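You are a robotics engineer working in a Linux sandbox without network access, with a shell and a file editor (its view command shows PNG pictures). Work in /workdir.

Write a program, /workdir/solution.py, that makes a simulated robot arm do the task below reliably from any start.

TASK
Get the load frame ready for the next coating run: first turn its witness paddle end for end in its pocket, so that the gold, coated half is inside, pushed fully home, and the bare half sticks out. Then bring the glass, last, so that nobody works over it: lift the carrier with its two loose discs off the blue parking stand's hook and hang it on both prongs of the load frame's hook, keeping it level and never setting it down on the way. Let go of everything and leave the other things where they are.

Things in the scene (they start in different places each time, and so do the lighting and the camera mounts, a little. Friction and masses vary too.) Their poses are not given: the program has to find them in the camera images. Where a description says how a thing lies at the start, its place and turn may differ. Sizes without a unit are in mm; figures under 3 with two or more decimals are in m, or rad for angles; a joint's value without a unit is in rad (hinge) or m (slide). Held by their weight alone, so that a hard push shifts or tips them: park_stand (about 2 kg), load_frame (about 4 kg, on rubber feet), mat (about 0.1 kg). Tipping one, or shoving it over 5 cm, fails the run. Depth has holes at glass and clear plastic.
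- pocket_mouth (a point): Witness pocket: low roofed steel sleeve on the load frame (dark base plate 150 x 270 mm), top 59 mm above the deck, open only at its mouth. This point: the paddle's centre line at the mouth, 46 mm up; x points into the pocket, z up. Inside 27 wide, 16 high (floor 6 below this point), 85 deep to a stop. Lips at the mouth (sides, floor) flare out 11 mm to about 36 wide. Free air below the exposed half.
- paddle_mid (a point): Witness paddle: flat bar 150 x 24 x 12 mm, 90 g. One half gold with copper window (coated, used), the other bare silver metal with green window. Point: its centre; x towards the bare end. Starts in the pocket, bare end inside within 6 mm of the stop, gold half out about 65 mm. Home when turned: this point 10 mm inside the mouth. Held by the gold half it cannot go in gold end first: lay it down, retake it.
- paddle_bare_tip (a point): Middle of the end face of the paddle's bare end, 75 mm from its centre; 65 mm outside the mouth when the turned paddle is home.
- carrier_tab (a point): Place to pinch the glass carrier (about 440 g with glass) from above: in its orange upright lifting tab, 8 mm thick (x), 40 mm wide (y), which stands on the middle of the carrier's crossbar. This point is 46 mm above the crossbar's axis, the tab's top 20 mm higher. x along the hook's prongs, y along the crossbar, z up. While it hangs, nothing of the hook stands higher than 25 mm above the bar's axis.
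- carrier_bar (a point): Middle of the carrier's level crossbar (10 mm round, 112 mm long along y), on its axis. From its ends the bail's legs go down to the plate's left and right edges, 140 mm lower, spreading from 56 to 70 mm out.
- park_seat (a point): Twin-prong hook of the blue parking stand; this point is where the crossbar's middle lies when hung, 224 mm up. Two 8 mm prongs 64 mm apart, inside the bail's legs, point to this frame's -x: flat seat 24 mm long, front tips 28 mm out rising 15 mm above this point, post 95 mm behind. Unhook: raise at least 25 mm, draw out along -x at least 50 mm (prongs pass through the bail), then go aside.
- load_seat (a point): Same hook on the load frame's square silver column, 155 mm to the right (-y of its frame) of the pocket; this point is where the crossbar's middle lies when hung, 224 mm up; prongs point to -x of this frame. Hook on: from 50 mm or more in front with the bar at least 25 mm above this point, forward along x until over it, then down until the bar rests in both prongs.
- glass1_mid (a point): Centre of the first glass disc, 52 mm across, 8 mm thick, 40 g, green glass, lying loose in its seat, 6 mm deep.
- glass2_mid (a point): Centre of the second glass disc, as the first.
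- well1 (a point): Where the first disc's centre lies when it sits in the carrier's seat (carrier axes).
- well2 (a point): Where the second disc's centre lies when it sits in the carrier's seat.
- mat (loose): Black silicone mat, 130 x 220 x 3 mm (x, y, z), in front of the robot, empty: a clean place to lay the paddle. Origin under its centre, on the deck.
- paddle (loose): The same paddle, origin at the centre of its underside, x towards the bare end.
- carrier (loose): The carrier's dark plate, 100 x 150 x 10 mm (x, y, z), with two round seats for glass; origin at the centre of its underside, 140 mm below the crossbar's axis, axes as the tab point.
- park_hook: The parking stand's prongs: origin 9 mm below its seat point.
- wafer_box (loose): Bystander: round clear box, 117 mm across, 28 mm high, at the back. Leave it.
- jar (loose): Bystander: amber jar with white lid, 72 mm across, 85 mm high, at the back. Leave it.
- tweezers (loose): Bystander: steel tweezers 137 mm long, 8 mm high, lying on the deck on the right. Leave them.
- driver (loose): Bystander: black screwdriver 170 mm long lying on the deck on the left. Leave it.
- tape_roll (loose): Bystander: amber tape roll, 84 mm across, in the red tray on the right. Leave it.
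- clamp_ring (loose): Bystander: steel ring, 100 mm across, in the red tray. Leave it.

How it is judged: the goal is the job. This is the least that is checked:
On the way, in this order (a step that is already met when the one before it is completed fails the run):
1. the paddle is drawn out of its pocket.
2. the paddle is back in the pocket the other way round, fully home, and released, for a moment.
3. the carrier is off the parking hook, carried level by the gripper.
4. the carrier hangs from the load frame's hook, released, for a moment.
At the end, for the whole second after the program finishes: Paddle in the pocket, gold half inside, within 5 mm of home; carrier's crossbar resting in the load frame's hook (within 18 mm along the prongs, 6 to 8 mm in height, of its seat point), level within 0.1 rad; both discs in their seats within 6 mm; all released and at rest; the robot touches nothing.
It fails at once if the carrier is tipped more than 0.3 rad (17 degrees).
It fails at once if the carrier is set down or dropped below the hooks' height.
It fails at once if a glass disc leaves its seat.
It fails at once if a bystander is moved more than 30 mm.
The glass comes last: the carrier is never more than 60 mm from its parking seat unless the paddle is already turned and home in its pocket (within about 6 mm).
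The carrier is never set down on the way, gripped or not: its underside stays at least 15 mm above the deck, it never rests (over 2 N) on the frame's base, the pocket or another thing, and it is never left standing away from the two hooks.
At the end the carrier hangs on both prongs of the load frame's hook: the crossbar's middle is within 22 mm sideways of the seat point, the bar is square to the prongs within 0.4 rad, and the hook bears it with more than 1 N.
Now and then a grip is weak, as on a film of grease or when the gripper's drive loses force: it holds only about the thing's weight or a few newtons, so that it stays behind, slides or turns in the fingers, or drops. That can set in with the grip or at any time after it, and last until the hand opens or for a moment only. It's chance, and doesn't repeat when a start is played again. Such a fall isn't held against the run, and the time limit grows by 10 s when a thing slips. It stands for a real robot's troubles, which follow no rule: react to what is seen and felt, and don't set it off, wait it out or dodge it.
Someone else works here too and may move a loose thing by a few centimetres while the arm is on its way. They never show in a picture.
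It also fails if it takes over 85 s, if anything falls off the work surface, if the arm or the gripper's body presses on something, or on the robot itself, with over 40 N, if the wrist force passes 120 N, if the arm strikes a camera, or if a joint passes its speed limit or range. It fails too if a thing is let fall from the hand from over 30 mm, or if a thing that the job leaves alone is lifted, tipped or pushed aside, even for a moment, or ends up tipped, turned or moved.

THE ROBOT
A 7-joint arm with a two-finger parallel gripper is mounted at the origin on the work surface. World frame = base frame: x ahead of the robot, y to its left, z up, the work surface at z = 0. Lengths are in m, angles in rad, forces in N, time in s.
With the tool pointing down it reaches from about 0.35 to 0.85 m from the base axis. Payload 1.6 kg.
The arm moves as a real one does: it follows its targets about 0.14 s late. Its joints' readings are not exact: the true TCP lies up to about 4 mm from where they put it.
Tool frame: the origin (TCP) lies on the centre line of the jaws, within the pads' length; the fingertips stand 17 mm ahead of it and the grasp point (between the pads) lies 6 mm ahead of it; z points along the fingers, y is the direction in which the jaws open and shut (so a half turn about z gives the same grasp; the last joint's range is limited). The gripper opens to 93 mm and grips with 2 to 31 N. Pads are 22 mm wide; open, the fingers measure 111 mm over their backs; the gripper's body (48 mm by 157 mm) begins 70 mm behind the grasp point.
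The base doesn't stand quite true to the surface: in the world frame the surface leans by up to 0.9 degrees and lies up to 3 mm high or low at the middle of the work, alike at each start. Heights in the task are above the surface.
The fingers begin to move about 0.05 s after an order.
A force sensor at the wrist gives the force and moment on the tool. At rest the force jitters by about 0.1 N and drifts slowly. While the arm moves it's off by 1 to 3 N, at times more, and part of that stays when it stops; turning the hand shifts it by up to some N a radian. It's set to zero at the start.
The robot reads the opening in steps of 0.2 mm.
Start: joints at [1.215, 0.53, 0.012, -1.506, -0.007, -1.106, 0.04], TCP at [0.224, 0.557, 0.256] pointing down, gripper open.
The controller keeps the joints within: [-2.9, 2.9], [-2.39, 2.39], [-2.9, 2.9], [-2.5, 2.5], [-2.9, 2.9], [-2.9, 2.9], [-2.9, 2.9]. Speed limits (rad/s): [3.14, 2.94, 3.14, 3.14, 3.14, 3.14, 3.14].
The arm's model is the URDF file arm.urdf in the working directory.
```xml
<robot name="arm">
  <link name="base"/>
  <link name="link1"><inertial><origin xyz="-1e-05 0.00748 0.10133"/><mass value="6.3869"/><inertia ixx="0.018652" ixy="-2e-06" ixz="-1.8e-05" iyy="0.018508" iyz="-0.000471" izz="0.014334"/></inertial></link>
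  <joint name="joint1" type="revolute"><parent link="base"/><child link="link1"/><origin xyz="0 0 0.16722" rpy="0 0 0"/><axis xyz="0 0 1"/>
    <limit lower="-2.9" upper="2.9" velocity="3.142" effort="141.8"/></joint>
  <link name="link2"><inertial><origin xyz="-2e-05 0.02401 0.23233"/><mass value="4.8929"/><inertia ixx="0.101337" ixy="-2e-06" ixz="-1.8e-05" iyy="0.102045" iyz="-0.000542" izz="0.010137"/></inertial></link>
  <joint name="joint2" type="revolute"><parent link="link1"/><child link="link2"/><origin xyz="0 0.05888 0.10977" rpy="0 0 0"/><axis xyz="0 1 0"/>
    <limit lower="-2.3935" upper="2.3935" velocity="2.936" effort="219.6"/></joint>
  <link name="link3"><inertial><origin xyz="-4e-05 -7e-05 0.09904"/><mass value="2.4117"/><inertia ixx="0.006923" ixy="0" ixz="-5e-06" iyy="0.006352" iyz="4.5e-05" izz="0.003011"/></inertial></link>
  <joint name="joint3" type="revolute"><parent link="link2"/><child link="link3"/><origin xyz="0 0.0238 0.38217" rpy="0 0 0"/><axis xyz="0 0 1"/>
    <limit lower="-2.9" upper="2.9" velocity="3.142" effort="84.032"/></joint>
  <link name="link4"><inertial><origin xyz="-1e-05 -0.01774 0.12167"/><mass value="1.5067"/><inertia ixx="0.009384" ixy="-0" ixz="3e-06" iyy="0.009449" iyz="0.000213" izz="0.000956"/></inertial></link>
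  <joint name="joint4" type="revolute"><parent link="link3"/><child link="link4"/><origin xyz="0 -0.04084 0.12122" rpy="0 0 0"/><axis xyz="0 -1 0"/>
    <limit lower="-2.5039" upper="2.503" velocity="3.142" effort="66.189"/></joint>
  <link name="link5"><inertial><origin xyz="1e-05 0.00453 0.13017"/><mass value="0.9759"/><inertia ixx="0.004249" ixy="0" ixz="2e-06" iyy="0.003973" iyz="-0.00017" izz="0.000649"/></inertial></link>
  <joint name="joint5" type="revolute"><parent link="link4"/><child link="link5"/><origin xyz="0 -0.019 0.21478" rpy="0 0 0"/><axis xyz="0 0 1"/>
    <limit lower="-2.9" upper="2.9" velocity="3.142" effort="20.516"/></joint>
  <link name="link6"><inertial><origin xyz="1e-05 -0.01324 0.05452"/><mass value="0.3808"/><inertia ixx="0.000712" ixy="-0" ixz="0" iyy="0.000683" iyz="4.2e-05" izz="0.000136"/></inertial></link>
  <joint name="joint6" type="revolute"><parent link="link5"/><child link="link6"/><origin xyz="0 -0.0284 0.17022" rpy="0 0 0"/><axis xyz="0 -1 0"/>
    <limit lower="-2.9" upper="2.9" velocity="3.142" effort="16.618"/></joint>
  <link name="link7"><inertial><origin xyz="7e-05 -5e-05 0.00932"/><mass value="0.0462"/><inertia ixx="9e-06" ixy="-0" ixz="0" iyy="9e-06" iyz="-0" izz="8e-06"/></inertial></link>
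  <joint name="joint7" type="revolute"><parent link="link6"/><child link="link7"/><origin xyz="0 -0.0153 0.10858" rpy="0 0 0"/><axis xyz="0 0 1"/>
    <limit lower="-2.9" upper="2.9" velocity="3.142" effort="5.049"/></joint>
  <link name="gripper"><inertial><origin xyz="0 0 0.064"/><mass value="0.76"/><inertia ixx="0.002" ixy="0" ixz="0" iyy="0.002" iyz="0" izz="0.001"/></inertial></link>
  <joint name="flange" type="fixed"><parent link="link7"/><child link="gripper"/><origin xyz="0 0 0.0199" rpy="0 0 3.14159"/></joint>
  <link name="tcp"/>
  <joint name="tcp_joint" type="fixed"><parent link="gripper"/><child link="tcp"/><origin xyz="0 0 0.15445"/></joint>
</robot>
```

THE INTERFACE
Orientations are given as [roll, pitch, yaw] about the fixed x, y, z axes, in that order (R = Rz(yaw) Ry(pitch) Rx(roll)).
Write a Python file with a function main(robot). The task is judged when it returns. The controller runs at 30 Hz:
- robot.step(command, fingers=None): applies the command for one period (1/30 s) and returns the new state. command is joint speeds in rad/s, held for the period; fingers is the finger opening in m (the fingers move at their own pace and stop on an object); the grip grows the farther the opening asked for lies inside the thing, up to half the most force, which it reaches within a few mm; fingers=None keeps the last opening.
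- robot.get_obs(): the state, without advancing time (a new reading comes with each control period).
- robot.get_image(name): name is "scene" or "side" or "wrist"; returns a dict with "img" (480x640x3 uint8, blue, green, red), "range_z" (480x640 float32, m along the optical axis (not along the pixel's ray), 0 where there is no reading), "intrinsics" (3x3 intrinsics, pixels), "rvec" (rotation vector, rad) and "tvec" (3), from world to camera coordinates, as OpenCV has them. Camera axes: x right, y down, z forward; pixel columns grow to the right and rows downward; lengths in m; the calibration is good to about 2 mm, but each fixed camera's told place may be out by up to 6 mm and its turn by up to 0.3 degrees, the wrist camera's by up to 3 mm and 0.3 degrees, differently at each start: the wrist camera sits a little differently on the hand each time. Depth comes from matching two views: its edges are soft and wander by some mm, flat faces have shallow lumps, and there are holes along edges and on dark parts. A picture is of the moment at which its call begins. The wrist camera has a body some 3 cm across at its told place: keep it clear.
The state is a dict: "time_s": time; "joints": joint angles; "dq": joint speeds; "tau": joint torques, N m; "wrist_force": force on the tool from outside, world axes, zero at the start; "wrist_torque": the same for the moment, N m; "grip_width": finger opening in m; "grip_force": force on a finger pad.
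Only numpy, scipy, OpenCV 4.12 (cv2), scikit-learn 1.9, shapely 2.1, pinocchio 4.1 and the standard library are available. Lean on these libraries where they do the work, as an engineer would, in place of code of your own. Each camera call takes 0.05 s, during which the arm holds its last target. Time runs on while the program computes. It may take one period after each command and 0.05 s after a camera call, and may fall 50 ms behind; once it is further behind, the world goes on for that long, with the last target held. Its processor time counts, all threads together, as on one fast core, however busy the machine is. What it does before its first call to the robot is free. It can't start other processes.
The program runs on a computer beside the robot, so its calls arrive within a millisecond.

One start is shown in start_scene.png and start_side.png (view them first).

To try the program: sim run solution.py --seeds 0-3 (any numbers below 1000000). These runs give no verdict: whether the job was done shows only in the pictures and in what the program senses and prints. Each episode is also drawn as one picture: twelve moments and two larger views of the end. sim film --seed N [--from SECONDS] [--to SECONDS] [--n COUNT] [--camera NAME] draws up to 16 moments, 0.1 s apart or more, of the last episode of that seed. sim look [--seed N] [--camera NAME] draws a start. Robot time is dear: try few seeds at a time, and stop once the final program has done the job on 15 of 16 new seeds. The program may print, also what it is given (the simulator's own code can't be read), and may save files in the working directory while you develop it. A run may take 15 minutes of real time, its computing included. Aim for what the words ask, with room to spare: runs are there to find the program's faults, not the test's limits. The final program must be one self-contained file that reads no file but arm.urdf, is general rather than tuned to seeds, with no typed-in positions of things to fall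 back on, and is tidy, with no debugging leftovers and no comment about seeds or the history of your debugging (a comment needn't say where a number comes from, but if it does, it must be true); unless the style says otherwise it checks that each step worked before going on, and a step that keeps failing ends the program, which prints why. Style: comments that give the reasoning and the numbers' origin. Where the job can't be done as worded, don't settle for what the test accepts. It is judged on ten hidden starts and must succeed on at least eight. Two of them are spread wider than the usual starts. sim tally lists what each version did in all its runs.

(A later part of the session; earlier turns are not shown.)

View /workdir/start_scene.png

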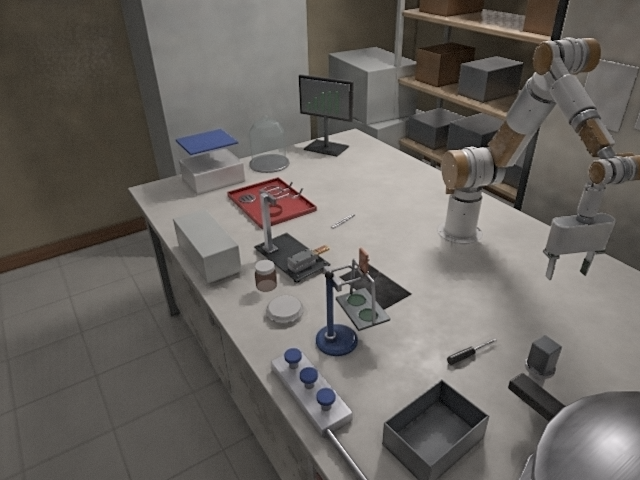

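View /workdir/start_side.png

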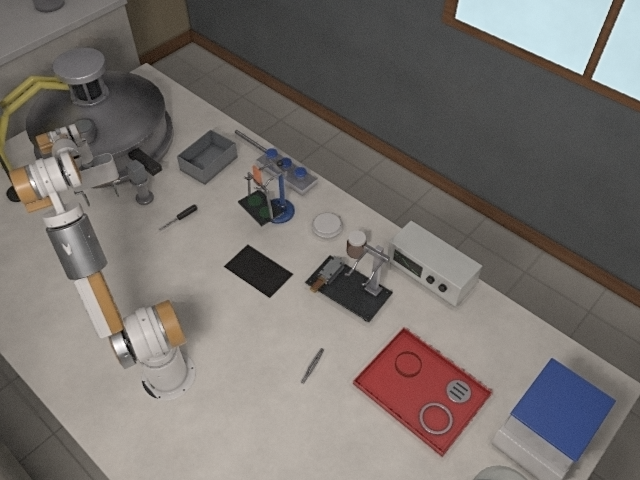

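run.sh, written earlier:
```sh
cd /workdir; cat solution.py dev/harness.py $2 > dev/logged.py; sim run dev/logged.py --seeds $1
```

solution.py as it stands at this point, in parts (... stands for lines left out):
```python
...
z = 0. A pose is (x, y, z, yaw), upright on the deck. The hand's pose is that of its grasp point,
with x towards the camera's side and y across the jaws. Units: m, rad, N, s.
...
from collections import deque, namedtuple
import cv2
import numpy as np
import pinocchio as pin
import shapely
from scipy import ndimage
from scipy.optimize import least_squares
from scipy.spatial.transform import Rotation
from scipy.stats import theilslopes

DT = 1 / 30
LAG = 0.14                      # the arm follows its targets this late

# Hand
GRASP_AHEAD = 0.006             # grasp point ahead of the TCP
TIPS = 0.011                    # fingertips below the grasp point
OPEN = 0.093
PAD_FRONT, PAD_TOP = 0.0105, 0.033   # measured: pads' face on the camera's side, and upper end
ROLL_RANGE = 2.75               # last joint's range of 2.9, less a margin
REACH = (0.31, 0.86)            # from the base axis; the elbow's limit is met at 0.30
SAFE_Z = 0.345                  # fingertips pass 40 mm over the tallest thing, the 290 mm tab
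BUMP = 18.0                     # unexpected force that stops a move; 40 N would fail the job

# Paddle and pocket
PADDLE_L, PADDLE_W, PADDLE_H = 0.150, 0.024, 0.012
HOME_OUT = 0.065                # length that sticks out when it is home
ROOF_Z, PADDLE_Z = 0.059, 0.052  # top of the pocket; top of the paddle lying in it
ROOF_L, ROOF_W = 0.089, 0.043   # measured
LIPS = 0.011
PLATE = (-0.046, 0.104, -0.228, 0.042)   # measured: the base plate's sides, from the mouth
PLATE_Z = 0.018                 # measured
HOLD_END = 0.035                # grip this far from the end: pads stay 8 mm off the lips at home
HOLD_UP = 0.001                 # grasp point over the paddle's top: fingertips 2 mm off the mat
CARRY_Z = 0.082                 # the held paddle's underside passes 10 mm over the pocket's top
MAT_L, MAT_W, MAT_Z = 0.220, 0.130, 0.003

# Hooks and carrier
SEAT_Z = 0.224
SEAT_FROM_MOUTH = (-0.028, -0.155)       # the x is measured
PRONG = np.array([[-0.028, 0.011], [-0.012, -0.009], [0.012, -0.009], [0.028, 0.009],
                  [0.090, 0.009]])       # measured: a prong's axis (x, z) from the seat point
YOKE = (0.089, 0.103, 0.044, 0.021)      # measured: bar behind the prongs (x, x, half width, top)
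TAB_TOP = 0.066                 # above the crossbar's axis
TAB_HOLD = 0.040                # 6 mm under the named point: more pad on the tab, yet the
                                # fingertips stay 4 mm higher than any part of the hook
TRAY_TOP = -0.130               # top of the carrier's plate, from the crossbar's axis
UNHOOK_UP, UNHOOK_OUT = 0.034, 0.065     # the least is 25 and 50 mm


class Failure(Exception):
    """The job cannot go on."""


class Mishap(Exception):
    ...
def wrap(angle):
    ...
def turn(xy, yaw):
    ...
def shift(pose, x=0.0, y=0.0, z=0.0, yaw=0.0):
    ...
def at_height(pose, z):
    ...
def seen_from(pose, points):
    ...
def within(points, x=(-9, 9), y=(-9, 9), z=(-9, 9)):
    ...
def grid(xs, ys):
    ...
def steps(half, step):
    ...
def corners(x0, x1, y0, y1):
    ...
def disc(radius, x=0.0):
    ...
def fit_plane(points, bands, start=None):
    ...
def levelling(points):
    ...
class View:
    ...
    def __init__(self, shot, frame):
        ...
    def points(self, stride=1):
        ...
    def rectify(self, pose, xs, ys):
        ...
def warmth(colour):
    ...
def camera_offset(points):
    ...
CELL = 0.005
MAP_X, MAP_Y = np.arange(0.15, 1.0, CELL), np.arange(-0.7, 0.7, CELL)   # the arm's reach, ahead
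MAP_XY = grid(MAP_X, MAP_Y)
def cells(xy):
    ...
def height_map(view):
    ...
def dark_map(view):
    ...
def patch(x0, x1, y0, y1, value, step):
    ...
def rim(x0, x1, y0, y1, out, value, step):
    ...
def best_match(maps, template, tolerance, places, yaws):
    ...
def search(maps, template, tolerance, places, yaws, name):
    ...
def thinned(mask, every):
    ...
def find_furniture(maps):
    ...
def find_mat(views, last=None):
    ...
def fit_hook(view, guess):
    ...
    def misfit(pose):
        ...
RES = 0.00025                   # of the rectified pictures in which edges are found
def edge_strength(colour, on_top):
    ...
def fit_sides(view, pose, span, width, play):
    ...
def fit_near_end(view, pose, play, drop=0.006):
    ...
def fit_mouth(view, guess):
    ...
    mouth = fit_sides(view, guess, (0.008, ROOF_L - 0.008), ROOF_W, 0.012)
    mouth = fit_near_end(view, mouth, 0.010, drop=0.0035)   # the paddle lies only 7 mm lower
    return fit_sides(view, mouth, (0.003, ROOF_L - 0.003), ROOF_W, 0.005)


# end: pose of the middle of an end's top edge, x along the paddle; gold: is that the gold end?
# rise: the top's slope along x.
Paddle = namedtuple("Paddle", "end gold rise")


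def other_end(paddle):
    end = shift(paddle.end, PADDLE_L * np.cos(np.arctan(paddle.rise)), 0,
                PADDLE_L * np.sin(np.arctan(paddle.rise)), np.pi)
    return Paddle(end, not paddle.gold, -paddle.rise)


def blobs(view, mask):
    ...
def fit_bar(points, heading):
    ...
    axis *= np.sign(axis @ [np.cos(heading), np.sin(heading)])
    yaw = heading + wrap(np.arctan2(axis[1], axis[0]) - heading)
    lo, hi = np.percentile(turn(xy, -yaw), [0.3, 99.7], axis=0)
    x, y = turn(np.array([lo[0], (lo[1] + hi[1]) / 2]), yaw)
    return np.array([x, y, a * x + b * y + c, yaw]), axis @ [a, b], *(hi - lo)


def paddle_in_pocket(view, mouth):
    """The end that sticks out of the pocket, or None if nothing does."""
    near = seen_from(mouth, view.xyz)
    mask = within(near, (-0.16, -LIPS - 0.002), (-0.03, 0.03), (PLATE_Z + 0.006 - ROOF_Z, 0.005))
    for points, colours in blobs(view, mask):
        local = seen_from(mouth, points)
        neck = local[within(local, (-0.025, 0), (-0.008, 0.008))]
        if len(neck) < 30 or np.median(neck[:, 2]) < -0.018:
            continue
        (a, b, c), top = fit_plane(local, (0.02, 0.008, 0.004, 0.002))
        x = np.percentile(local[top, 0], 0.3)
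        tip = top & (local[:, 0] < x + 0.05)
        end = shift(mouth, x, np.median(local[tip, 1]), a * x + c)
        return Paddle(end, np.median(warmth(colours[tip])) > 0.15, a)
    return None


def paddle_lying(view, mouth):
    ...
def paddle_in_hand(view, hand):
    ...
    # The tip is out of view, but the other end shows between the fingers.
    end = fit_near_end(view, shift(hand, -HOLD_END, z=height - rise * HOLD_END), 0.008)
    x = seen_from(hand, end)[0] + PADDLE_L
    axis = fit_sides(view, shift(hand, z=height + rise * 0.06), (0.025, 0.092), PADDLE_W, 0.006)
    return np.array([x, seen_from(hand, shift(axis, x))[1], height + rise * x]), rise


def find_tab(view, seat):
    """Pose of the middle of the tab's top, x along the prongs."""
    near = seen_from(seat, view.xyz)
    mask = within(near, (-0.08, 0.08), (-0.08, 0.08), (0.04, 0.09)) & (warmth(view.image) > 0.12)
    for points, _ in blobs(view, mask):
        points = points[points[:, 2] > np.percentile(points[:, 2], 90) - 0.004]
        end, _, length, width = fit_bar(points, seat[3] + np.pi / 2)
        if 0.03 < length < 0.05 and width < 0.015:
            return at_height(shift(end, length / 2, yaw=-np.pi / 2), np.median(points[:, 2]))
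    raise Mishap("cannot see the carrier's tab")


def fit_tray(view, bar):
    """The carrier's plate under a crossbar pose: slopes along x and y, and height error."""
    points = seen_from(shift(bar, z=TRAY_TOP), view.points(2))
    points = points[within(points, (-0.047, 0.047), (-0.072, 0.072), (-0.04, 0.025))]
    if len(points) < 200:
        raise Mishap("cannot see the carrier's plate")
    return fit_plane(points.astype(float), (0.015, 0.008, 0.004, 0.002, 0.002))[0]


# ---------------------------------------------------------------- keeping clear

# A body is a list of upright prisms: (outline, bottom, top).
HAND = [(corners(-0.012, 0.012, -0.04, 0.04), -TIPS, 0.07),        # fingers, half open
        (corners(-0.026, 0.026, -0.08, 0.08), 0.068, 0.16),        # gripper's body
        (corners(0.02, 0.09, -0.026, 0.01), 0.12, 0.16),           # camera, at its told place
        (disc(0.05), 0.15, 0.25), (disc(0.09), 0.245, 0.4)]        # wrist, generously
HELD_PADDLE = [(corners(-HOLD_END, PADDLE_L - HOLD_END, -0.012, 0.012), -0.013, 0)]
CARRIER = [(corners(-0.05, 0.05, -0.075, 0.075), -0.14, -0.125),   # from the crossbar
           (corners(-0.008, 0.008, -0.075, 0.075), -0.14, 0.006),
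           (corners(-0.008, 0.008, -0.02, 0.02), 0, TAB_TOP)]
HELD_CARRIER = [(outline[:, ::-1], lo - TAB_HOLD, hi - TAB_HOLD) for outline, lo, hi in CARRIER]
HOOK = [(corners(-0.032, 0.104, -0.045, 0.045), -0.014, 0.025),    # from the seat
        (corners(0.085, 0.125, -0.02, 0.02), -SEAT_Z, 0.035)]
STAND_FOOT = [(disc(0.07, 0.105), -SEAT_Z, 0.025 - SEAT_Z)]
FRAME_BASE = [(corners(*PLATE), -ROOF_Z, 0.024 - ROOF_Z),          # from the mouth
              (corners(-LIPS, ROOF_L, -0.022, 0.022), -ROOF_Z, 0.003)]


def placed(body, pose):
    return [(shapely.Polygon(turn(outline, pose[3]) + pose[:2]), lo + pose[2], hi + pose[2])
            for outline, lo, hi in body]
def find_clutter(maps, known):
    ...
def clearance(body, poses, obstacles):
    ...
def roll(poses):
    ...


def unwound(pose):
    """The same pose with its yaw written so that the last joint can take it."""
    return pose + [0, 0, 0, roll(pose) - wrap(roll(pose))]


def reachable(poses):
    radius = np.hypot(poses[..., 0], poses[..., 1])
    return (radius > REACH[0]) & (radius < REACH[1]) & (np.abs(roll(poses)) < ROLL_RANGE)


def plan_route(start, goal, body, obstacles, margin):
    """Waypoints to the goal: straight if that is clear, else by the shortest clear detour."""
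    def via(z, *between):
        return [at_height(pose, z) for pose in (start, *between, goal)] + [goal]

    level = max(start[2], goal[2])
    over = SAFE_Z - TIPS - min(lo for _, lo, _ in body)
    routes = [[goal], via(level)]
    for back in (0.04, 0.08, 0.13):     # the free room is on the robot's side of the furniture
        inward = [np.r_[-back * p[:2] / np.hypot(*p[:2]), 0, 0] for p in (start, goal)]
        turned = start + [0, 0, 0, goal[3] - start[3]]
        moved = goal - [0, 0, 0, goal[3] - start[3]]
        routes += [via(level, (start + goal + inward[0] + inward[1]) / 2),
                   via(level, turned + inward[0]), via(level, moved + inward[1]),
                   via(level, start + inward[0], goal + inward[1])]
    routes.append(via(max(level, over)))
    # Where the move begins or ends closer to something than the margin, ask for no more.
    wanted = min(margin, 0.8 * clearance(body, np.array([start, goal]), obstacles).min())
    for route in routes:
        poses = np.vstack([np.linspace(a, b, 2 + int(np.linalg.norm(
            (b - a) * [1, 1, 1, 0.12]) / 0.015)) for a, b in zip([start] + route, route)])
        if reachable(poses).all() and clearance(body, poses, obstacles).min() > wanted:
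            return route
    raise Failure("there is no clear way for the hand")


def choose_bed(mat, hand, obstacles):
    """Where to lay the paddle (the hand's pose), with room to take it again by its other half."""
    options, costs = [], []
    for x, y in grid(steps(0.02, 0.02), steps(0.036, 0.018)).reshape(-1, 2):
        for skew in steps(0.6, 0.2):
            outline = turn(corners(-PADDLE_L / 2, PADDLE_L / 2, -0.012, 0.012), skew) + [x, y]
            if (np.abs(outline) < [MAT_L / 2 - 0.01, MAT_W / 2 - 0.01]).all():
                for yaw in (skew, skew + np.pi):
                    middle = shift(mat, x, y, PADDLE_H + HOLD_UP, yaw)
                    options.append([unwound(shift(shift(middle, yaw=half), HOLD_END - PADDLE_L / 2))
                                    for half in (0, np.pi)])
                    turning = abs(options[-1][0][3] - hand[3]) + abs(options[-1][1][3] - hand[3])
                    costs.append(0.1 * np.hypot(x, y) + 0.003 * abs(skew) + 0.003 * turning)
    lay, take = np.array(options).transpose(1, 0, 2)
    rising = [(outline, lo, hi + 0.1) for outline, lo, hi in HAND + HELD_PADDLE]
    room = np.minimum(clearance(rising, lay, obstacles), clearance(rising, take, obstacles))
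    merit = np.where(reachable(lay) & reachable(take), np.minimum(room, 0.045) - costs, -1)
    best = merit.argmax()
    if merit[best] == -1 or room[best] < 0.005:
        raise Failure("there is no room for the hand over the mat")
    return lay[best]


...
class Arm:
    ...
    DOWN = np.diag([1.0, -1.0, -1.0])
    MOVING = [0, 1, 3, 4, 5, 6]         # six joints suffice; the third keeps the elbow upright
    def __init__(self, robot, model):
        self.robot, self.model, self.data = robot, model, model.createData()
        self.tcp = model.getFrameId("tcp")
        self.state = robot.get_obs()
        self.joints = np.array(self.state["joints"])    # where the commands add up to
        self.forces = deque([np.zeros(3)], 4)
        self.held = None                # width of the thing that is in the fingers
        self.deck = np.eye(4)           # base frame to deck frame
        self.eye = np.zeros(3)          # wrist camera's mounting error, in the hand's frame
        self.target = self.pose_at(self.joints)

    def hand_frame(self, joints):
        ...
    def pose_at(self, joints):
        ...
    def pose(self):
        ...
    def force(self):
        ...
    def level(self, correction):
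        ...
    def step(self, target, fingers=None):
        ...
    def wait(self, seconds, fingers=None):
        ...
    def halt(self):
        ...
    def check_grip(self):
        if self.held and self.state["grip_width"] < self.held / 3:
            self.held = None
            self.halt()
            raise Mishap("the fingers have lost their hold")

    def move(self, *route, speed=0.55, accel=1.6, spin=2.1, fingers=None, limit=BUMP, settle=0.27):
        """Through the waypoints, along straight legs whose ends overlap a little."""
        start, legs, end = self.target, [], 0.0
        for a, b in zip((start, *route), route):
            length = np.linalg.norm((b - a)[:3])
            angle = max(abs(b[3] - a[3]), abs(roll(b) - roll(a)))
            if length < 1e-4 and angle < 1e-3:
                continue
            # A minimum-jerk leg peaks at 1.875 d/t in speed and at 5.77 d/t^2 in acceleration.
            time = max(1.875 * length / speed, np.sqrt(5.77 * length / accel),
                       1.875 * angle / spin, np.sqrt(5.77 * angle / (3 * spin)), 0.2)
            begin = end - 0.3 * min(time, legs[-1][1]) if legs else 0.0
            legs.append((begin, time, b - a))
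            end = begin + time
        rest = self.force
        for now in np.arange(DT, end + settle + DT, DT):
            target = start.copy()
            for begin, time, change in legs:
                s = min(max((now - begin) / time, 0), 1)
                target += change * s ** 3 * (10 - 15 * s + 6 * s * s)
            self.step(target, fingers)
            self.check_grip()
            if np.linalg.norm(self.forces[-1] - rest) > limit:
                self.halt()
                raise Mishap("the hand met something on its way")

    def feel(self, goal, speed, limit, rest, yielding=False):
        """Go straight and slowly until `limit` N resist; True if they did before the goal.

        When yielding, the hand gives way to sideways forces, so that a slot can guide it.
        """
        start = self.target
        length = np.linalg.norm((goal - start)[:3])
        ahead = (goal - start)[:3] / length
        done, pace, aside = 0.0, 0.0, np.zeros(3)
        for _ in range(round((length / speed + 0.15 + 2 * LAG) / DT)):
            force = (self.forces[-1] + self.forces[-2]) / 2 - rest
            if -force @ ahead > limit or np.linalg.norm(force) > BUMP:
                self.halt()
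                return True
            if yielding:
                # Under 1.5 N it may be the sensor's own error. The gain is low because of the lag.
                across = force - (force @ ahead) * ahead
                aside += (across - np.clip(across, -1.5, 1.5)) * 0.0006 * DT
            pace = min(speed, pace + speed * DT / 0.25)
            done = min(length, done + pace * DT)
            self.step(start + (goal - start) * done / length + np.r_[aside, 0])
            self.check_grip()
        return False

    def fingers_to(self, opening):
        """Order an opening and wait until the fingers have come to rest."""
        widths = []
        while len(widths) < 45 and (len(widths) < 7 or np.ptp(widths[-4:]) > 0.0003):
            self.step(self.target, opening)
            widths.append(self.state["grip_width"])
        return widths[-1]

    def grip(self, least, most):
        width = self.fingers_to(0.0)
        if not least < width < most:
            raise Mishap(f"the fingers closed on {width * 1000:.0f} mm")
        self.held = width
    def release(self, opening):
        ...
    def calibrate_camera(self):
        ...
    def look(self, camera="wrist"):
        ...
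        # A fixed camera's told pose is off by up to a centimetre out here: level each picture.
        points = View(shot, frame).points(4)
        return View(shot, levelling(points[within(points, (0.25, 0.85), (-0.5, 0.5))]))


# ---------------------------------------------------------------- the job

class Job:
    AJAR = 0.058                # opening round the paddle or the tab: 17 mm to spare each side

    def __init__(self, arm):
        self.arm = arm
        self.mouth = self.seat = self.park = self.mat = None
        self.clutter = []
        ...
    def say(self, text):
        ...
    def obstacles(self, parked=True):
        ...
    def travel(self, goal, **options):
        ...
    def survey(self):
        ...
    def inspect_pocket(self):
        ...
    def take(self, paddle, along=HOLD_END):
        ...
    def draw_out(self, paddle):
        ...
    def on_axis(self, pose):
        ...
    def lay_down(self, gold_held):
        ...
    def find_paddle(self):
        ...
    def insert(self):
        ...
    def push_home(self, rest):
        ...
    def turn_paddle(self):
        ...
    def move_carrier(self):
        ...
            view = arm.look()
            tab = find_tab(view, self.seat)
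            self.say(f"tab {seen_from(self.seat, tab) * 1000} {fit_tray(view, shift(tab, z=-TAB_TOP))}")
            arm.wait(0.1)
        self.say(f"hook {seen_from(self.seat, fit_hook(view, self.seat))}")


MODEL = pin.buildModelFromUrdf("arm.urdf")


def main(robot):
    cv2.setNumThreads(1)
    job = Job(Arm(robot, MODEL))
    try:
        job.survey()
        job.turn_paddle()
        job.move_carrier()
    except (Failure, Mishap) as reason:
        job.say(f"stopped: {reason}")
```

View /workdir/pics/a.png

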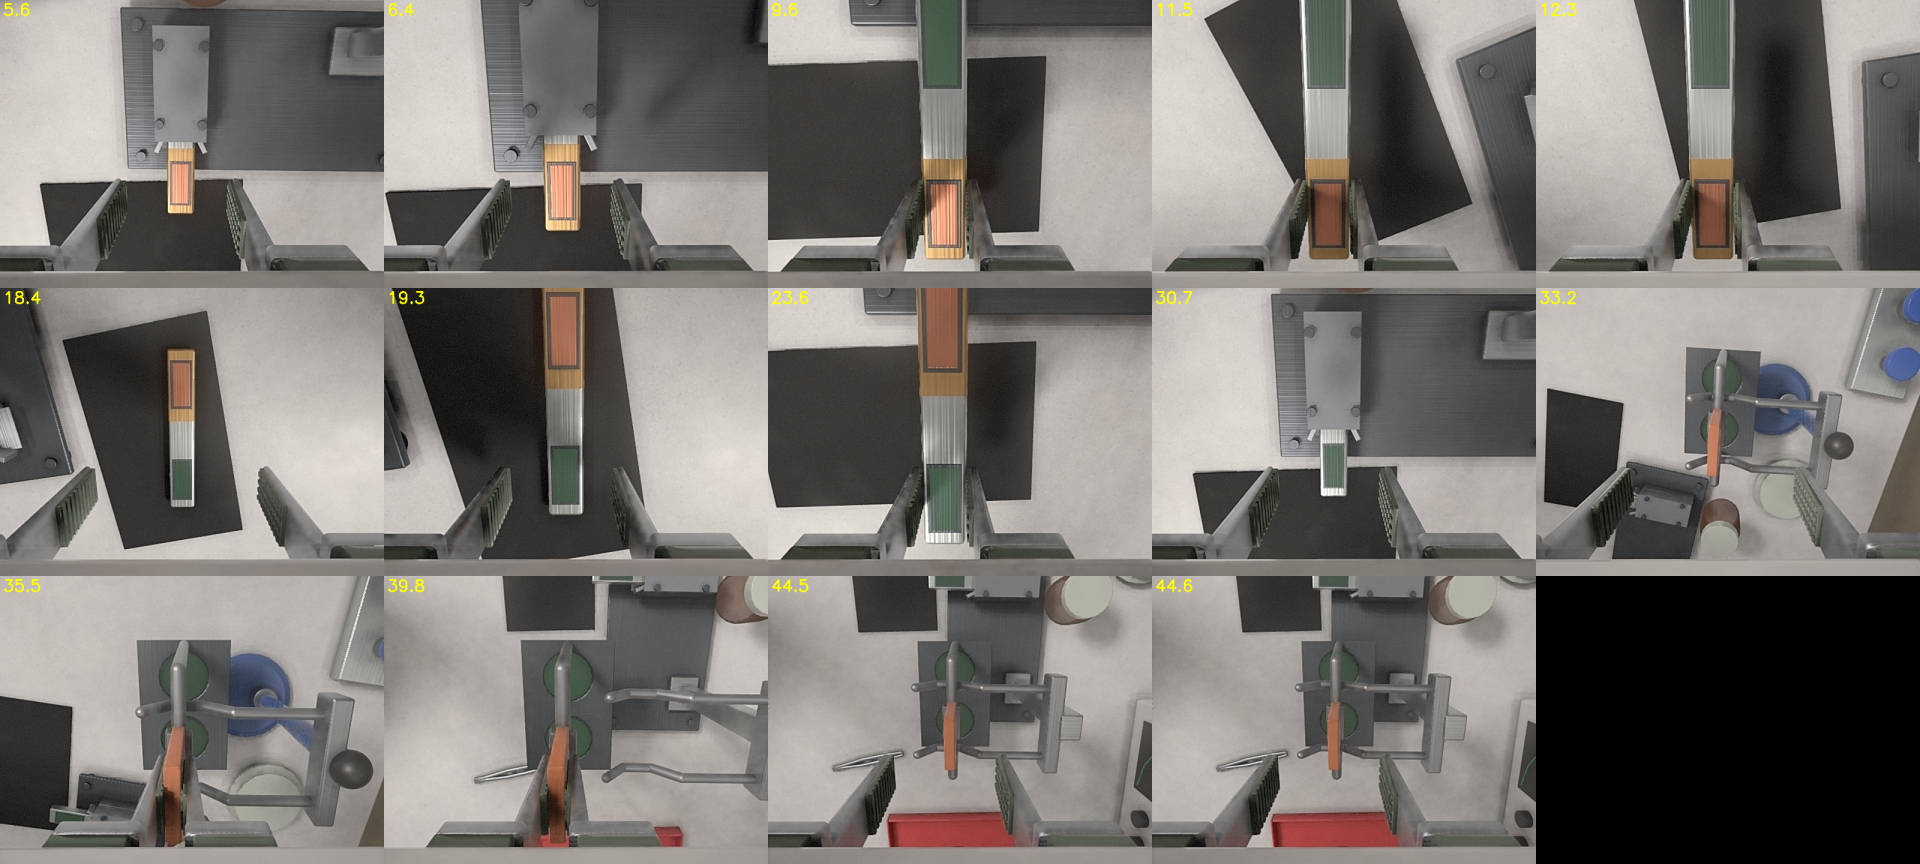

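```bash
cd /workdir; python3 - <<'E'
exec(open('dev/L.py').read())
D=load();s=D['shots']
for i,x in enumerate(s):
    if x['name']=='side' and i>3: print(x['mat'],find_mat([view(x)[0],view(s[i+1])[0]],x['mat']),find_mat([view(x)[0]],x['mat']),find_mat([view(s[i+1])[0]],x['mat']),view(s[i+1])[1])
v,h=view(s[-1]);tab=find_tab(v,s[-1]['seat']);c,hh=v.rectify(shift(tab,z=-TAB_TOP+TRAY_TOP),steps(.06,.0005),steps(.085,.0005))
g=(c[...,1]-(c[...,0]+c[...,2])/2)/(c[...,1]+10)
for sl in(slice(0,170),slice(170,None)):
    k=np.argwhere(g[:,sl]>.1);print(k.min(0)*.5-[60,85-sl.start*.5],k.max(0)*.5-[60,85-sl.start*.5],np.median(g[:,sl][g[:,sl]>.1]))
E
python3 - <<'E'
s=open('/workdir/solution.py').read()
def rep(a,b):
    global s
    assert s.count(a)==1,a
    s=s.replace(a,b)
def between(a,b,new):
    global s
    i=s.index(a);j=s.index(b,i);s=s[:i]+new+s[j:]
rep("REACH = (0.31, 0.86)            # from the base axis; the elbow's limit is met at 0.30\n",
"NEAREST = 0.31                  # from the base axis; the elbow's limit is met at 0.30\nSTRETCH = 0.87                  # shoulder to wrist; the URDF's straight arm has 0.888\n")
rep("OPEN = 0.093\n","OPEN, AJAR = 0.093, 0.058       # ajar leaves 17 mm on each side of the paddle\n")
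rep("HOME_OUT = 0.065                # length that sticks out when it is home\n","HOME_OUT = 0.063                # measured: what shows outside the roof when it is at the stop\n")
rep("CARRY_Z = 0.082 ","TIP_AHEAD = PADDLE_L - HOLD_END\nCARRY_Z = 0.082 ")
rep("UNHOOK_UP, UNHOOK_OUT = 0.034, 0.065     # the least is 25 and 50 mm","WELL_Y = 0.036                  # measured: the discs' seats, either side of the plate's middle\nUNHOOK_UP, UNHOOK_OUT = 0.042, 0.065     # the least is 25 and 50 mm; the rest allows for slip")
between("def paddle_in_pocket","def find_tab",'''def raised(view, mouth):
    """Mask of the low things that stand out from the deck or the frame's base, less the pocket."""
    near = seen_from(at_height(mouth, 0), view.xyz)
    on_base = within(near, (PLATE[0] - 0.005, PLATE[1] + 0.005),
                     (PLATE[2] - 0.005, PLATE[3] + 0.005))
    pocket = within(near, (-LIPS - 0.003, ROOF_L + 0.004), (-0.026, 0.026))
    floor = np.where(on_base, PLATE_Z + 0.007, 0.008)
    return (near[..., 2] > floor) & (near[..., 2] < ROOF_Z + 0.005) & ~pocket


def paddle_in_pocket(view, mouth):
    """The end that sticks out of the pocket, or None if nothing does."""
    for points, colours in blobs(view, raised(view, mouth)):
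        local = seen_from(mouth, points)
        if within(local, (-0.025, 0), (-0.008, 0.008), (-0.018, 0)).sum() < 30:
            continue
        (a, _, c), top = fit_plane(local, (0.02, 0.008, 0.004, 0.002))
        x = np.percentile(local[top, 0], 0.3)
        tip = top & (local[:, 0] < x + 0.05)
        end = shift(mouth, x, np.median(local[tip, 1]), a * x + c)
        if abs(a) < LEVEL:
            end = fit_near_end(view, end, 0.005)
        return Paddle(end, np.median(warmth(colours[tip])) > 0.15, a)
    return None


def paddle_lying(view, mouth):
    """The bare end of the paddle lying free on the mat, the deck or the frame's base, or None."""
    for points, colours in blobs(view, raised(view, mouth)):
        end, rise, length, width = fit_bar(points, 0.0)
        missing = length - PADDLE_L * np.cos(np.arctan(rise))
        if abs(missing) > 0.015 or not 0.008 < width < 0.034:
            continue
        x, warm = seen_from(end, points)[:, 0], warmth(colours)
        contrast = np.median(warm[x < length / 3]) - np.median(warm[x > length * 2 / 3])
        if abs(contrast) > 0.08:
            if width < 0.016:
                raise Failure("the paddle has fallen on its edge")
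            paddle = Paddle(shift(end, missing / 2), contrast > 0, rise)
            return other_end(paddle) if paddle.gold else paddle
    return None


def still_there(view, paddle):
    """Is the paddle's end, to within a few mm, where it was measured?"""
    near = seen_from(paddle.end, view.points(2))
    near[:, 2] -= paddle.rise * near[:, 0]
    top = near[within(near, (-0.02, 0.045), (-0.022, 0.022), (-0.004, 0.004))]
    return (len(top) > 300 and abs(np.percentile(top[:, 0], 1)) < 0.005
            and np.abs(np.percentile(top[:, 1], [2, 98]).mean()) < 0.004)


def slope_in_hand(view, hand):
    """The held paddle's slope, from the part next to the pads, which shows however it hangs."""
    points = seen_from(hand, view.points())
    points = points[within(points, (-0.012, 0.025), (-0.007, 0.007), (-0.033, 0.03))]
    if len(points) < 200:
        return -np.inf
    points = points[::len(points) // 150]
    return theilslopes(points[:, 2], points[:, 0])[0]


def tip_in_hand(view, hand):
    """The middle of the held paddle's far top edge, in the hand's frame, if it is held well."""
    points = seen_from(hand, view.points())
    points = points[within(points, (0.015, 0.092), (-0.009, 0.009), (-0.03, 0.02))].astype(float)
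    if len(points) < 1500:
        raise Mishap("the paddle has turned in the fingers")
    (rise, _, height), top = fit_plane(points, (0.02, 0.008, 0.004, 0.002))
    if abs(rise) > LEVEL or top.mean() < 0.7:
        raise Mishap("the paddle has turned in the fingers")
    # The tip is out of view, but the other end shows between the fingers.
    try:
        end = fit_near_end(view, shift(hand, -HOLD_END, z=height - rise * HOLD_END), 0.008)
    except Mishap:
        raise Mishap("the paddle has slid in the fingers") from None
    x = seen_from(hand, end)[0] + PADDLE_L
    axis = fit_sides(view, shift(hand, z=height + rise * 0.06), (0.025, 0.092), PADDLE_W, 0.006)
    return np.array([x, seen_from(hand, shift(axis, x))[1], height + rise * x])


def ground_under(view, hand):
    """Height of the mat or deck on which the held paddle would come down."""
    points = seen_from(at_height(hand, 0), view.points(2))
    points = points[within(points, (-HOLD_END, TIP_AHEAD), (-0.035, 0.035), (-0.006, 0.009))]
    return np.percentile(points[:, 2], 60) if len(points) > 100 else MAT_Z


''')
rep('''Paddle = namedtuple("Paddle", "end gold rise")
''','''Paddle = namedtuple("Paddle", "end gold rise")
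LEVEL = 0.04                    # a slope that uses up the pocket's 4 mm of headroom over its depth
''')
rep('''# ---------------------------------------------------------------- keeping clear
''','''def discs_seated(view, bar):
    """Does green glass show in both seats? The bail hides a part of each."""
    for y in (-WELL_Y, WELL_Y):
        colour, height = view.rectify(shift(bar, 0, y, TRAY_TOP), *[steps(0.017, 0.001)] * 2)
        green = colour[..., 1] > 1.05 * colour[..., [0, 2]].max(-1)
        if (green | np.isnan(height)).mean() < 0.2:     # glass gives no depth, even in glare
            return False
    return True


# ---------------------------------------------------------------- keeping clear
''')
rep("HELD_PADDLE = [(corners(-HOLD_END, PADDLE_L - HOLD_END,","OPEN_FINGERS = [(corners(-0.012, 0.012, -0.056, 0.056), -TIPS, 0.07)]\nHELD_PADDLE = [(corners(-HOLD_END, TIP_AHEAD,")
rep("-ROOF_Z, 0.024 - ROOF_Z),          # from","-ROOF_Z, PLATE_Z - ROOF_Z),        # from")
between("def reachable","def plan_route",'''def farthest(z):
    """Reach from the base axis at this height; wrist over hand is 12 mm more than shoulder height."""
    return np.sqrt(STRETCH ** 2 - (z + 0.012) ** 2)


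def reachable(poses):
    radius = np.hypot(poses[..., 0], poses[..., 1])
    return ((radius > NEAREST) & (radius < farthest(poses[..., 2]))
            & (np.abs(roll(poses)) < ROLL_RANGE))


def into_reach(pose):
    """The nearest pose that the arm can take, for moves that need not end exactly."""
    pose, radius = unwound(pose), np.hypot(*pose[:2])
    pose[:2] *= np.clip(radius, NEAREST + 0.005, farthest(pose[2]) - 0.005) / radius
    pose[3] += roll(pose) - np.clip(roll(pose), 0.02 - ROLL_RANGE, ROLL_RANGE - 0.02)
    return pose


''')
between("    def feel(","    def fingers_to",'''    def feel(self, goal, speed, limit, rest, yielding=False):
        """Go straight and slowly until `limit` N resist; True if they did before the goal.

        When yielding, the hand gives way to sideways forces, so that a slot can guide it.
        """
        start = self.target
        length = np.linalg.norm((goal - start)[:3])
        ahead = (goal - start)[:3] / length
        done, pace, aside, arrived, stops = 0.0, 0.0, np.zeros(3), 0.0, 0
        while arrived < 1.5 * LAG:
            force = self.forces[-1] - rest
            if -force @ ahead > limit or np.linalg.norm(force) > BUMP:
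                # The sensor gives false blips in motion: only a force that stays is a contact.
                self.halt()
                stops += 1
                if -(self.force - rest) @ ahead > 0.6 * limit or stops > 4:
                    return True
                gone = (self.target - start)[:3]
                done, pace, arrived = gone @ ahead, 0.0, 0.0
                aside = gone - done * ahead
            elif yielding:
                # Under 1.5 N it may be the sensor's own error. The gain is low because of the lag.
                across = force - (force @ ahead) * ahead
                aside += (across - np.clip(across, -1.5, 1.5)) * 0.0006 * DT
            pace = min(speed, pace + speed * DT / 0.25)
            done = min(length, done + pace * DT)
            arrived += DT * (done == length)
            self.step(start + (goal - start) * done / length + np.r_[aside, 0])
            self.check_grip()
        return False

''')
rep("            if np.linalg.norm(self.forces[-1] - rest) > limit:","            if min(np.linalg.norm(self.forces[i] - rest) for i in (-1, -2)) > limit:")
rep("deque([np.zeros(3)], 4)","deque([np.zeros(3)] * 4, 4)")
between("class Job:","MODEL = pin",'''class Job:
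    def __init__(self, arm):
        self.arm = arm
        self.mouth = self.seat = self.park = self.mat = None
        self.seat_from_mouth = None
        self.clutter = []
        self.loose_at = None    # the paddle's middle while it is out of the pocket

    def say(self, text):
        print(f"{self.arm.state['time_s']:5.1f} s  {text}")

    def obstacles(self, parked=True):
        return (placed(FRAME_BASE, self.mouth) + placed(HOOK, self.seat) + self.clutter
                + placed(HOOK + STAND_FOOT + (CARRIER if parked else []), self.park))

    def fits(self, pose, body, gap):
        return reachable(pose) and clearance(body, pose[None], self.obstacles())[0] > gap

    def travel(self, goal, **options):
        """A free move of the hand, gentler when it holds the paddle."""
        body = HAND + (HELD_PADDLE if self.arm.held else [])
        route = plan_route(self.arm.target, unwound(goal), body, self.obstacles(), 0.02)
        if self.arm.held:
            options = dict(speed=0.35, accel=1.0, spin=1.7) | options
        self.arm.move(*route, **options)

    def rise_to(self, z, **options):
        self.arm.move(at_height(self.arm.target, max(z, self.arm.target[2])), settle=0, **options)

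    def survey(self):
        """Find the furniture, then measure the deck's lean and the load hook from above."""
        arm = self.arm
        arm.calibrate_camera()
        views = [arm.look("scene"), arm.look("side")]
        maps = [height_map(view) for view in views]
        self.mouth, self.park = find_furniture(maps)
        self.seat = at_height(shift(self.mouth, *SEAT_FROM_MOUTH), SEAT_Z)
        self.mat = find_mat(views)
        self.clutter = find_clutter(maps, self.obstacles())
        above = into_reach(at_height(shift(self.seat, 0.035, 0.04), SAFE_Z))
        arm.move(at_height(arm.target, SAFE_Z), above, fingers=OPEN)
        # Levelling with this camera also takes in the errors of the arm's own joints.
        arm.level(levelling(arm.look().points(4)))
        self.seat = fit_hook(arm.look(), self.seat)
        self.mouth = at_height(shift(self.seat, *-np.array(SEAT_FROM_MOUTH)), ROOF_Z)

    # ------------------------------------------------------------ paddle

    def turn_paddle(self):
        """Do whatever the paddle's present state calls for, until it is seen turned and home."""
        mishaps = 0
        for _ in range(12):
            try:
                if self.loose_at is not None:
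                    self.fetch_loose()
                elif self.work_at_pocket():
                    return
            except Mishap as mishap:
                mishaps += 1
                if mishaps > 4:
                    raise Failure(f"the paddle keeps going wrong: {mishap}") from None
                self.say(f"{mishap}; trying again")
                self.recover_paddle()
        raise Failure("the paddle will not go home")

    def work_at_pocket(self):
        """Look at the pocket and take the next step there; True when there is none left."""
        arm = self.arm
        self.travel(shift(self.mouth, -0.012, z=0.085), fingers=AJAR)
        view = arm.look()
        self.mouth = fit_mouth(view, self.mouth)
        # The hook goes with the pocket, should a push ever shift the frame.
        if self.seat_from_mouth is None:
            self.seat_from_mouth = seen_from(self.mouth, self.seat)
        self.seat = shift(self.mouth, *self.seat_from_mouth)
        paddle = paddle_in_pocket(view, self.mouth)
        if paddle is None:
            self.loose_at = shift(self.mouth, -0.09)
            raise Mishap("the paddle is not in the pocket")
        x, _, z = seen_from(self.mouth, paddle.end)
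        if not paddle.gold and -x < HOME_OUT + 0.002:
            self.say(f"paddle turned and home, {-x * 1000:.1f} mm showing")
            return True
        # Gripping on the pocket's axis centres the paddle in its 3 mm of side play; 1.5 mm up
        # it slides without scraping the floor.
        self.take(paddle._replace(end=shift(self.mouth, x, 0, z)))
        line = shift(self.mouth, x + HOLD_END, 0, PADDLE_Z - ROOF_Z + HOLD_UP + 0.0015)
        arm.move(unwound(line), speed=0.05, settle=0 if paddle.gold else 0.2)
        if paddle.gold:
            self.draw_out()
            self.lay_on_mat()
        else:
            self.push_in(TIP_AHEAD)
        return False

    def fetch_loose(self):
        """Put the free paddle in the pocket or, if it lies badly for that, back on the mat."""
        paddle = self.find_loose()
        if paddle is None:
            self.loose_at = None        # it may have stayed in the pocket after all
            raise Mishap("cannot see the paddle")
        for end in (paddle, other_end(paddle)):
            if self.fits(grip_pose(end), HAND, 0.001):
                self.take(end)
                if end.gold or abs(end.rise) > LEVEL:
                    self.lay_on_mat()
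                else:
                    self.insert()
                return
        raise Failure("the paddle lies where the hand cannot take it")

    def find_loose(self):
        """Look from close above the paddle's last known place, then from higher and round it."""
        arm = self.arm
        spots = [into_reach(at_height(self.loose_at, 0.125))]
        spots += [into_reach(at_height(shift(self.loose_at, x), SAFE_Z)) for x in (0, -0.1)]
        for spot in spots:
            if self.fits(spot, HAND, 0.01):
                self.rise_to(0.05)
                self.travel(spot, fingers=OPEN)
                paddle = paddle_lying(arm.look(), self.mouth)
                if paddle:
                    self.loose_at = shift(other_end(paddle).end, PADDLE_L / 2, yaw=np.pi)
                    return paddle
        return None

    def take(self, paddle):
        """Grip the paddle near this end, after a last look from just above it."""
        arm, hold = self.arm, grip_pose(paddle)
        opening = OPEN if self.fits(hold, OPEN_FINGERS, 0.015) else AJAR
        self.travel(shift(hold, z=0.03), fingers=opening)
        if not still_there(arm.look(), paddle):
            raise Mishap("the paddle has been moved")
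        arm.move(hold, speed=0.06, limit=5, settle=0.15)
        arm.grip(PADDLE_W - 0.002, PADDLE_W + 0.002)

    def draw_out(self):
        """Pull the paddle along the pocket's axis until its tip is 10 mm clear of the lips."""
        arm = self.arm
        clear = shift(self.mouth, -TIP_AHEAD - LIPS - 0.01)
        arm.move(unwound(at_height(clear, arm.target[2])), speed=0.13, limit=12)
        tip_in_hand(arm.look(), arm.pose)
        self.say("paddle drawn out")

    def lay_on_mat(self, height=CARRY_Z):
        """Carry the paddle low to the mat, making sure that the mat is still there."""
        arm = self.arm
        self.rise_to(height, speed=0.2)
        for _ in range(3):
            bed = choose_bed(self.mat, self.mouth, self.obstacles())
            self.travel(at_height(bed, height), settle=0.15)
            view = arm.look()
            self.mat = find_mat([view, arm.look("side"), arm.look("scene")], self.mat)
            if on_mat(self.mat, bed, 0.002):
                break
            self.say("the mat has been moved")
        self.set_down(view)
        self.say("paddle laid on the mat")

    def set_down(self, view):
        """Lower the paddle where it is and let go once the ground is felt."""
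        arm = self.arm
        bed = at_height(arm.target, ground_under(view, arm.target) + PADDLE_H + HOLD_UP)
        arm.move(shift(bed, z=0.004), speed=0.15)
        # The arm is stiff: a touch at 12 mm/s gave 30 N, hence the crawl.
        if not arm.feel(shift(bed, z=-0.005), 0.004, 2.5, arm.force):
            self.say("felt no ground under the paddle, though it is down as far as it should go")
        arm.release(AJAR)
        # Its yaw is that of the hand that will take the other half.
        self.loose_at = shift(arm.pose, PADDLE_L / 2 - HOLD_END, yaw=np.pi * self.gold_held)

    def insert(self):
        """Line the held paddle's tip up with the mouth, as the camera sees both, and push it in."""
        arm = self.arm
        self.rise_to(CARRY_Z, speed=0.2)
        self.travel(at_height(shift(self.mouth, -TIP_AHEAD - LIPS - 0.012), CARRY_Z))
        tip = tip_in_hand(arm.look(), arm.pose)
        # Aim 2 mm over the floor, half the headroom. The floor's lip guides a tip that sags.
        height = PADDLE_Z - ROOF_Z + 0.002 - tip[2]
        arm.move(unwound(shift(self.mouth, -tip[0] - LIPS - 0.008, -tip[1], height)), speed=0.15)
        self.push_in(tip[0])

    def push_in(self, tip_ahead):
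        """Slowly through the mouth, faster along the sleeve, and slowly up to the stop."""
        arm, rest = self.arm, self.arm.force
        stop = PADDLE_L - HOME_OUT

        def push_to(depth, speed, limit):
            way = depth - tip_ahead - seen_from(self.mouth, arm.target)[0]
            return way > 0.001 and arm.feel(shift(arm.target, way), speed, limit, rest, True)

        if push_to(0.01, 0.022, 5.0) or push_to(stop - 0.008, 0.05, 7.0):
            raise Mishap("the paddle caught on its way in")
        # Should the stop not be felt, 4 mm beyond it still keeps the pads off the lips.
        push_to(min(stop + 0.004, tip_ahead - LIPS - 0.0125), 0.01, 5.0)
        arm.release(AJAR)
        self.loose_at = None

    def recover_paddle(self):
        """End up with an open hand, the paddle resting somewhere, and a place to look for it."""
        arm = self.arm
        x, y, _ = seen_from(self.mouth, arm.pose)
        at_pocket = abs(y) < 0.01 and abs(wrap(arm.pose[3] - self.mouth[3])) < 0.1 and x > -0.15
        if arm.held and not (at_pocket and x > -0.06):      # deeper in, the pocket holds it
            try:
                self.put_away(at_pocket)
                return
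            except Mishap as mishap:
                self.say(str(mishap))
                if arm.held and arm.pose[2] > 0.035:
                    raise Failure("cannot put the paddle down") from None
        if arm.lost:
            self.loose_at = None if at_pocket else shift(arm.pose, PADDLE_L / 2 - HOLD_END)
        elif arm.held and at_pocket:
            self.loose_at = None
        arm.release(AJAR)
        self.rise_to(CARRY_Z + 0.01, speed=0.15)

    def put_away(self, at_pocket):
        """Put down a paddle that is no longer well held, so that it can be taken afresh."""
        arm = self.arm
        if at_pocket:                   # back off until even a paddle that has slid is clear
            back = shift(self.mouth, PLATE[0] - TIP_AHEAD - 0.015)
            arm.move(into_reach(at_height(back, arm.target[2])), speed=0.12)
        view = arm.look()
        sag = -TIP_AHEAD * np.sin(np.arctan(min(slope_in_hand(view, arm.pose), 0)))
        trailing = arm.pose[2] - PADDLE_H - sag < 0.012
        # With its tip on the deck it would sweep things aside on the way to the mat.
        if trailing and self.fits(at_height(arm.target, 0.014), HAND + HELD_PADDLE, 0.002):
            self.set_down(view)
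            self.say("paddle set down where it sagged")
        else:
            self.lay_on_mat(CARRY_Z + min(sag, 0.04))

    # ------------------------------------------------------------ carrier

    def move_carrier(self):
        """Take the carrier from the hook it hangs on, until it is seen seated on the load hook."""
        # Of the two equal grips, the one that keeps the last joint further from its limits.
        quarter = min((np.pi / 2, -np.pi / 2), key=lambda turn_by: max(
            abs(roll(unwound(shift(hook, yaw=turn_by)))) for hook in (self.park, self.seat)))
        hook, loaded = self.park, False
        for _ in range(5):
            try:
                self.arm.move(*self.way_over(hook, quarter), fingers=OPEN)
                view = self.arm.look()
                hook = fit_hook(view, hook)
                bar = shift(find_tab(view, hook), z=-TAB_TOP)
                if loaded and self.hangs_well(view, hook, bar):
                    return
                self.lift(hook, bar, quarter)
                if not loaded:
                    self.park = hook
                    self.carry(quarter)
                    hook, loaded = self.seat, True
                self.hang(hook, quarter)
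            except Mishap as mishap:
                if self.arm.held or self.arm.lost:
                    raise Failure(f"with the carrier in the air, {mishap}") from None
                self.say(f"{mishap}; trying again")
                self.arm.release(OPEN)
        raise Failure("the carrier keeps going wrong")

    def way_over(self, hook, quarter):
        above = into_reach(at_height(shift(hook, yaw=quarter), SAFE_Z))
        return at_height(self.arm.target, SAFE_Z), above

    def hangs_well(self, view, hook, bar):
        """Compare with the flat seat and about half of the task's other tolerances."""
        off, tilt = seen_from(hook, bar), np.hypot(*fit_tray(view, bar)[:2])
        self.say(f"carrier hangs {np.round(off * 1000, 1)} mm from the load seat, "
                 f"tilted {tilt:.3f} rad")
        if not discs_seated(view, bar):
            raise Failure("a glass disc is not in its seat")
        return (np.abs(off) < [0.010, 0.012, 0.004]).all() and tilt < 0.05

    def slip(self, quarter):
        """How far the held carrier has slid down in the fingers, by the height of its plate."""
        bar = shift(self.arm.pose, z=-TAB_HOLD, yaw=-quarter)
        return -fit_tray(self.arm.look(), bar)[2]

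    def lift(self, hook, bar, quarter):
        """Pinch the tab and raise it a little; if the grip fails, the hook is still under it."""
        arm = self.arm
        hold = unwound(shift(bar, z=TAB_HOLD, yaw=quarter))
        arm.move(at_height(hold, bar[2] + TAB_TOP + TIPS + 0.015), speed=0.2)
        if np.linalg.norm(find_tab(arm.look(), hook)[:2] - bar[:2]) > 0.004:
            raise Mishap("the carrier has been moved")
        arm.move(hold, speed=0.1, limit=5)
        empty = arm.force[2]
        arm.grip(0.006, 0.010)
        try:
            arm.move(shift(hold, z=0.008), speed=0.04, accel=0.3)
            # It weighs about 4.3 N.
            if empty - arm.force[2] < 2.5 or self.slip(quarter) > 0.0025:
                raise Mishap("the carrier slips in the fingers")
        except Mishap:
            if arm.held:
                arm.feel(hold, 0.01, 2.5, arm.force)
            arm.release(OPEN)
            raise

    def carry(self, quarter):
        """Up over the prongs' tips, out of the parking hook, and round to the front of the other."""
        arm = self.arm
        out, front = (unwound(shift(hook, -UNHOOK_OUT, 0, TAB_HOLD + UNHOOK_UP, quarter))
                      for hook in (self.park, self.seat))
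        route = plan_route(out, front, HAND + HELD_CARRIER, self.obstacles(parked=False), 0.025)
        arm.move(at_height(arm.target, out[2]), out, *route, **GENTLY)
        self.say("carrier brought to the load hook")

    def hang(self, hook, quarter):
        """Over the seat, then down until the hook takes the weight."""
        arm = self.arm
        seated = unwound(shift(hook, z=TAB_HOLD + self.slip(quarter), yaw=quarter))
        over = shift(seated, z=UNHOOK_UP)
        arm.move(at_height(arm.target, over[2]), over, shift(seated, z=0.008), **GENTLY)
        if not arm.feel(shift(seated, z=-0.007), 0.007, 3.0, arm.force):
            raise Mishap("the hook was not felt under the crossbar")
        arm.release(OPEN)


''')
rep('''def other_end(paddle):''','''def grip_pose(paddle):
    return unwound(shift(paddle.end, HOLD_END, z=HOLD_UP + HOLD_END * paddle.rise))


def other_end(paddle):''')
rep('''        arm.grip(PADDLE_W - 0.002, PADDLE_W + 0.002)
''','''        arm.grip(PADDLE_W - 0.002, PADDLE_W + 0.002)
        self.gold_held = paddle.gold
''')
rep('''        self.loose_at = None    # the paddle's middle while it is out of the pocket
''','''        self.loose_at = None    # the paddle's middle, x towards the gold, while it lies free
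        self.gold_held = True
''')
rep("shift(other_end(paddle).end, PADDLE_L / 2, yaw=np.pi)","shift(paddle.end, PADDLE_L / 2)")
rep("        # Its yaw is that of the hand that will take the other half.\n","")
rep('''            self.held = None
            self.halt()
''','''            self.held, self.lost = None, True
            self.halt()
''')
rep('''        self.held = None
        self.fingers_to(opening)''','''        self.held, self.lost = None, False
        self.fingers_to(opening)''')
rep('''is in the fingers
''','''is in the fingers
        self.lost = False               # it has left them, unasked
''')
rep('''class Job:''','''# The carrier hangs from a pinch, like a pendulum: 0.5 m/s^2 would tilt it by 0.05 rad at most.
GENTLY = dict(speed=0.3, accel=0.5, spin=0.8)


class Job:''')
between("def choose_bed","    lay, take = np",'''def on_mat(mat, hand, margin):
    """Would the paddle, put down from this pose of the hand, lie wholly on the mat?"""
    outline = turn(turn(HELD_PADDLE[0][0], hand[3]) + hand[:2] - mat[:2], -mat[3])
    return (np.abs(outline) < [MAT_L / 2 - margin, MAT_W / 2 - margin]).all()


def choose_bed(mat, mouth, obstacles):
    """Where to lay the paddle (the hand's pose), with room to take it again by its other half."""
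    options, costs = [], []
    for x, y in grid(steps(0.02, 0.02), steps(0.036, 0.018)).reshape(-1, 2):
        for skew in steps(0.6, 0.2):
            middle = shift(mat, x, y, PADDLE_H + HOLD_UP, skew)
            pair = [unwound(shift(shift(middle, yaw=half), HOLD_END - PADDLE_L / 2))
                    for half in (0, np.pi)]
            if on_mat(mat, pair[0], 0.012):
                options += [pair, pair[::-1]]
                # Other things being equal: in the middle, lengthwise, and with little turning.
                turning = sum(abs(pose[3] - mouth[3]) for pose in pair)
                costs += [0.1 * np.hypot(x, y) + 0.003 * (abs(skew) + turning)] * 2
''')
rep("        job.move_carrier()\n","        job.move_carrier()\n        job.say(\"done\")\n")
open('/workdir/solution.py','w').write(s)
E
sh dev/run.sh 2-5
```

```text
[ 0.409   0.013   0.003  -1.5908] [ 0.413  -0.006   0.003  -1.5508] [ 0.413  -0.006   0.003  -1.5508] [ 0.412   0.002   0.003  -1.5708] [ 0.3927 -0.0238  0.0816  1.1489]
[ 0.413  -0.006   0.003  -1.5508] [ 0.413  -0.002   0.003  -1.5508] [ 0.413  -0.003   0.003  -1.5508] [ 0.413  -0.002   0.003  -1.5508] [ 0.388  -0.0454  0.082   1.3907]
[-26.5 -60. ] [ 25.5 -14.5] 0.1599017
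[-25.5  20.5] [26.  59.5] 0.15562636
seed 2: ran (50.73 s, 0.13 s of it while the program computed)
  peaks (forces smoothed over 0.04 s; joint_speed as a share of its limit): {'wrist_N': 6.36, 'joint_speed': 0.68}
  printed:
      8.6 s  paddle drawn out
     14.4 s  paddle laid on the mat
     33.0 s  paddle turned and home, 64.6 mm showing
     44.1 s  carrier brought to the load hook
     49.4 s  carrier hangs [ 2.7 -0.1 -0.9] mm from the load seat, tilted 0.005 rad
     49.4 s  done
    data/r_217825766.pkl eye [ 1.0605  1.9119 -0.1157]
seed 3: ran (53.67 s, 0.17 s of it while the program computed)
  peaks (forces smoothed over 0.04 s; joint_speed as a share of its limit): {'wrist_N': 10.22, 'joint_speed': 0.67}
  printed:
     10.0 s  paddle drawn out
     15.4 s  paddle laid on the mat
     22.2 s  the fingers have lost their hold; trying again
     36.7 s  paddle turned and home, 63.1 mm showing
     47.2 s  carrier brought to the load hook
     52.3 s  carrier hangs [ 2.3 -1.7 -0.4] mm from the load seat, tilted 0.004 rad
     52.3 s  done
    data/r_217845024.pkl eye [-1.0733  1.3093 -1.1982]
seed 4: ran (48.91 s, 0.09 s of it while the program computed)
  peaks (forces smoothed over 0.04 s; joint_speed as a share of its limit): {'wrist_N': 7.77, 'joint_speed': 0.68}
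  printed:
      8.7 s  paddle drawn out
     12.6 s  the mat has been moved
     16.5 s  paddle laid on the mat
     32.1 s  paddle turned and home, 63.3 mm showing
     42.2 s  carrier brought to the load hook
     47.5 s  carrier hangs [ 2.6 -0.8 -0.5] mm from the load seat, tilted 0.002 rad
     47.5 s  done
    data/r_217821101.pkl eye [-1.4612  1.466   2.5817]
seed 5: ran (1.45 s)
  peaks (forces smoothed over 0.04 s; joint_speed as a share of its limit): {'wrist_N': 0.02, 'joint_speed': 0.0}
  printed:
      0.1 s  stopped: cannot find the mat
    data/r_217722447.pkl eye [-3.0945  2.1412  1.3227]
seed 2 drawn, picture: /workdir/pics/film_12_2.png
seed 3 drawn, picture: /workdir/pics/film_12_3.png
seed 4 drawn, picture: /workdir/pics/film_12_4.png
4 run
```

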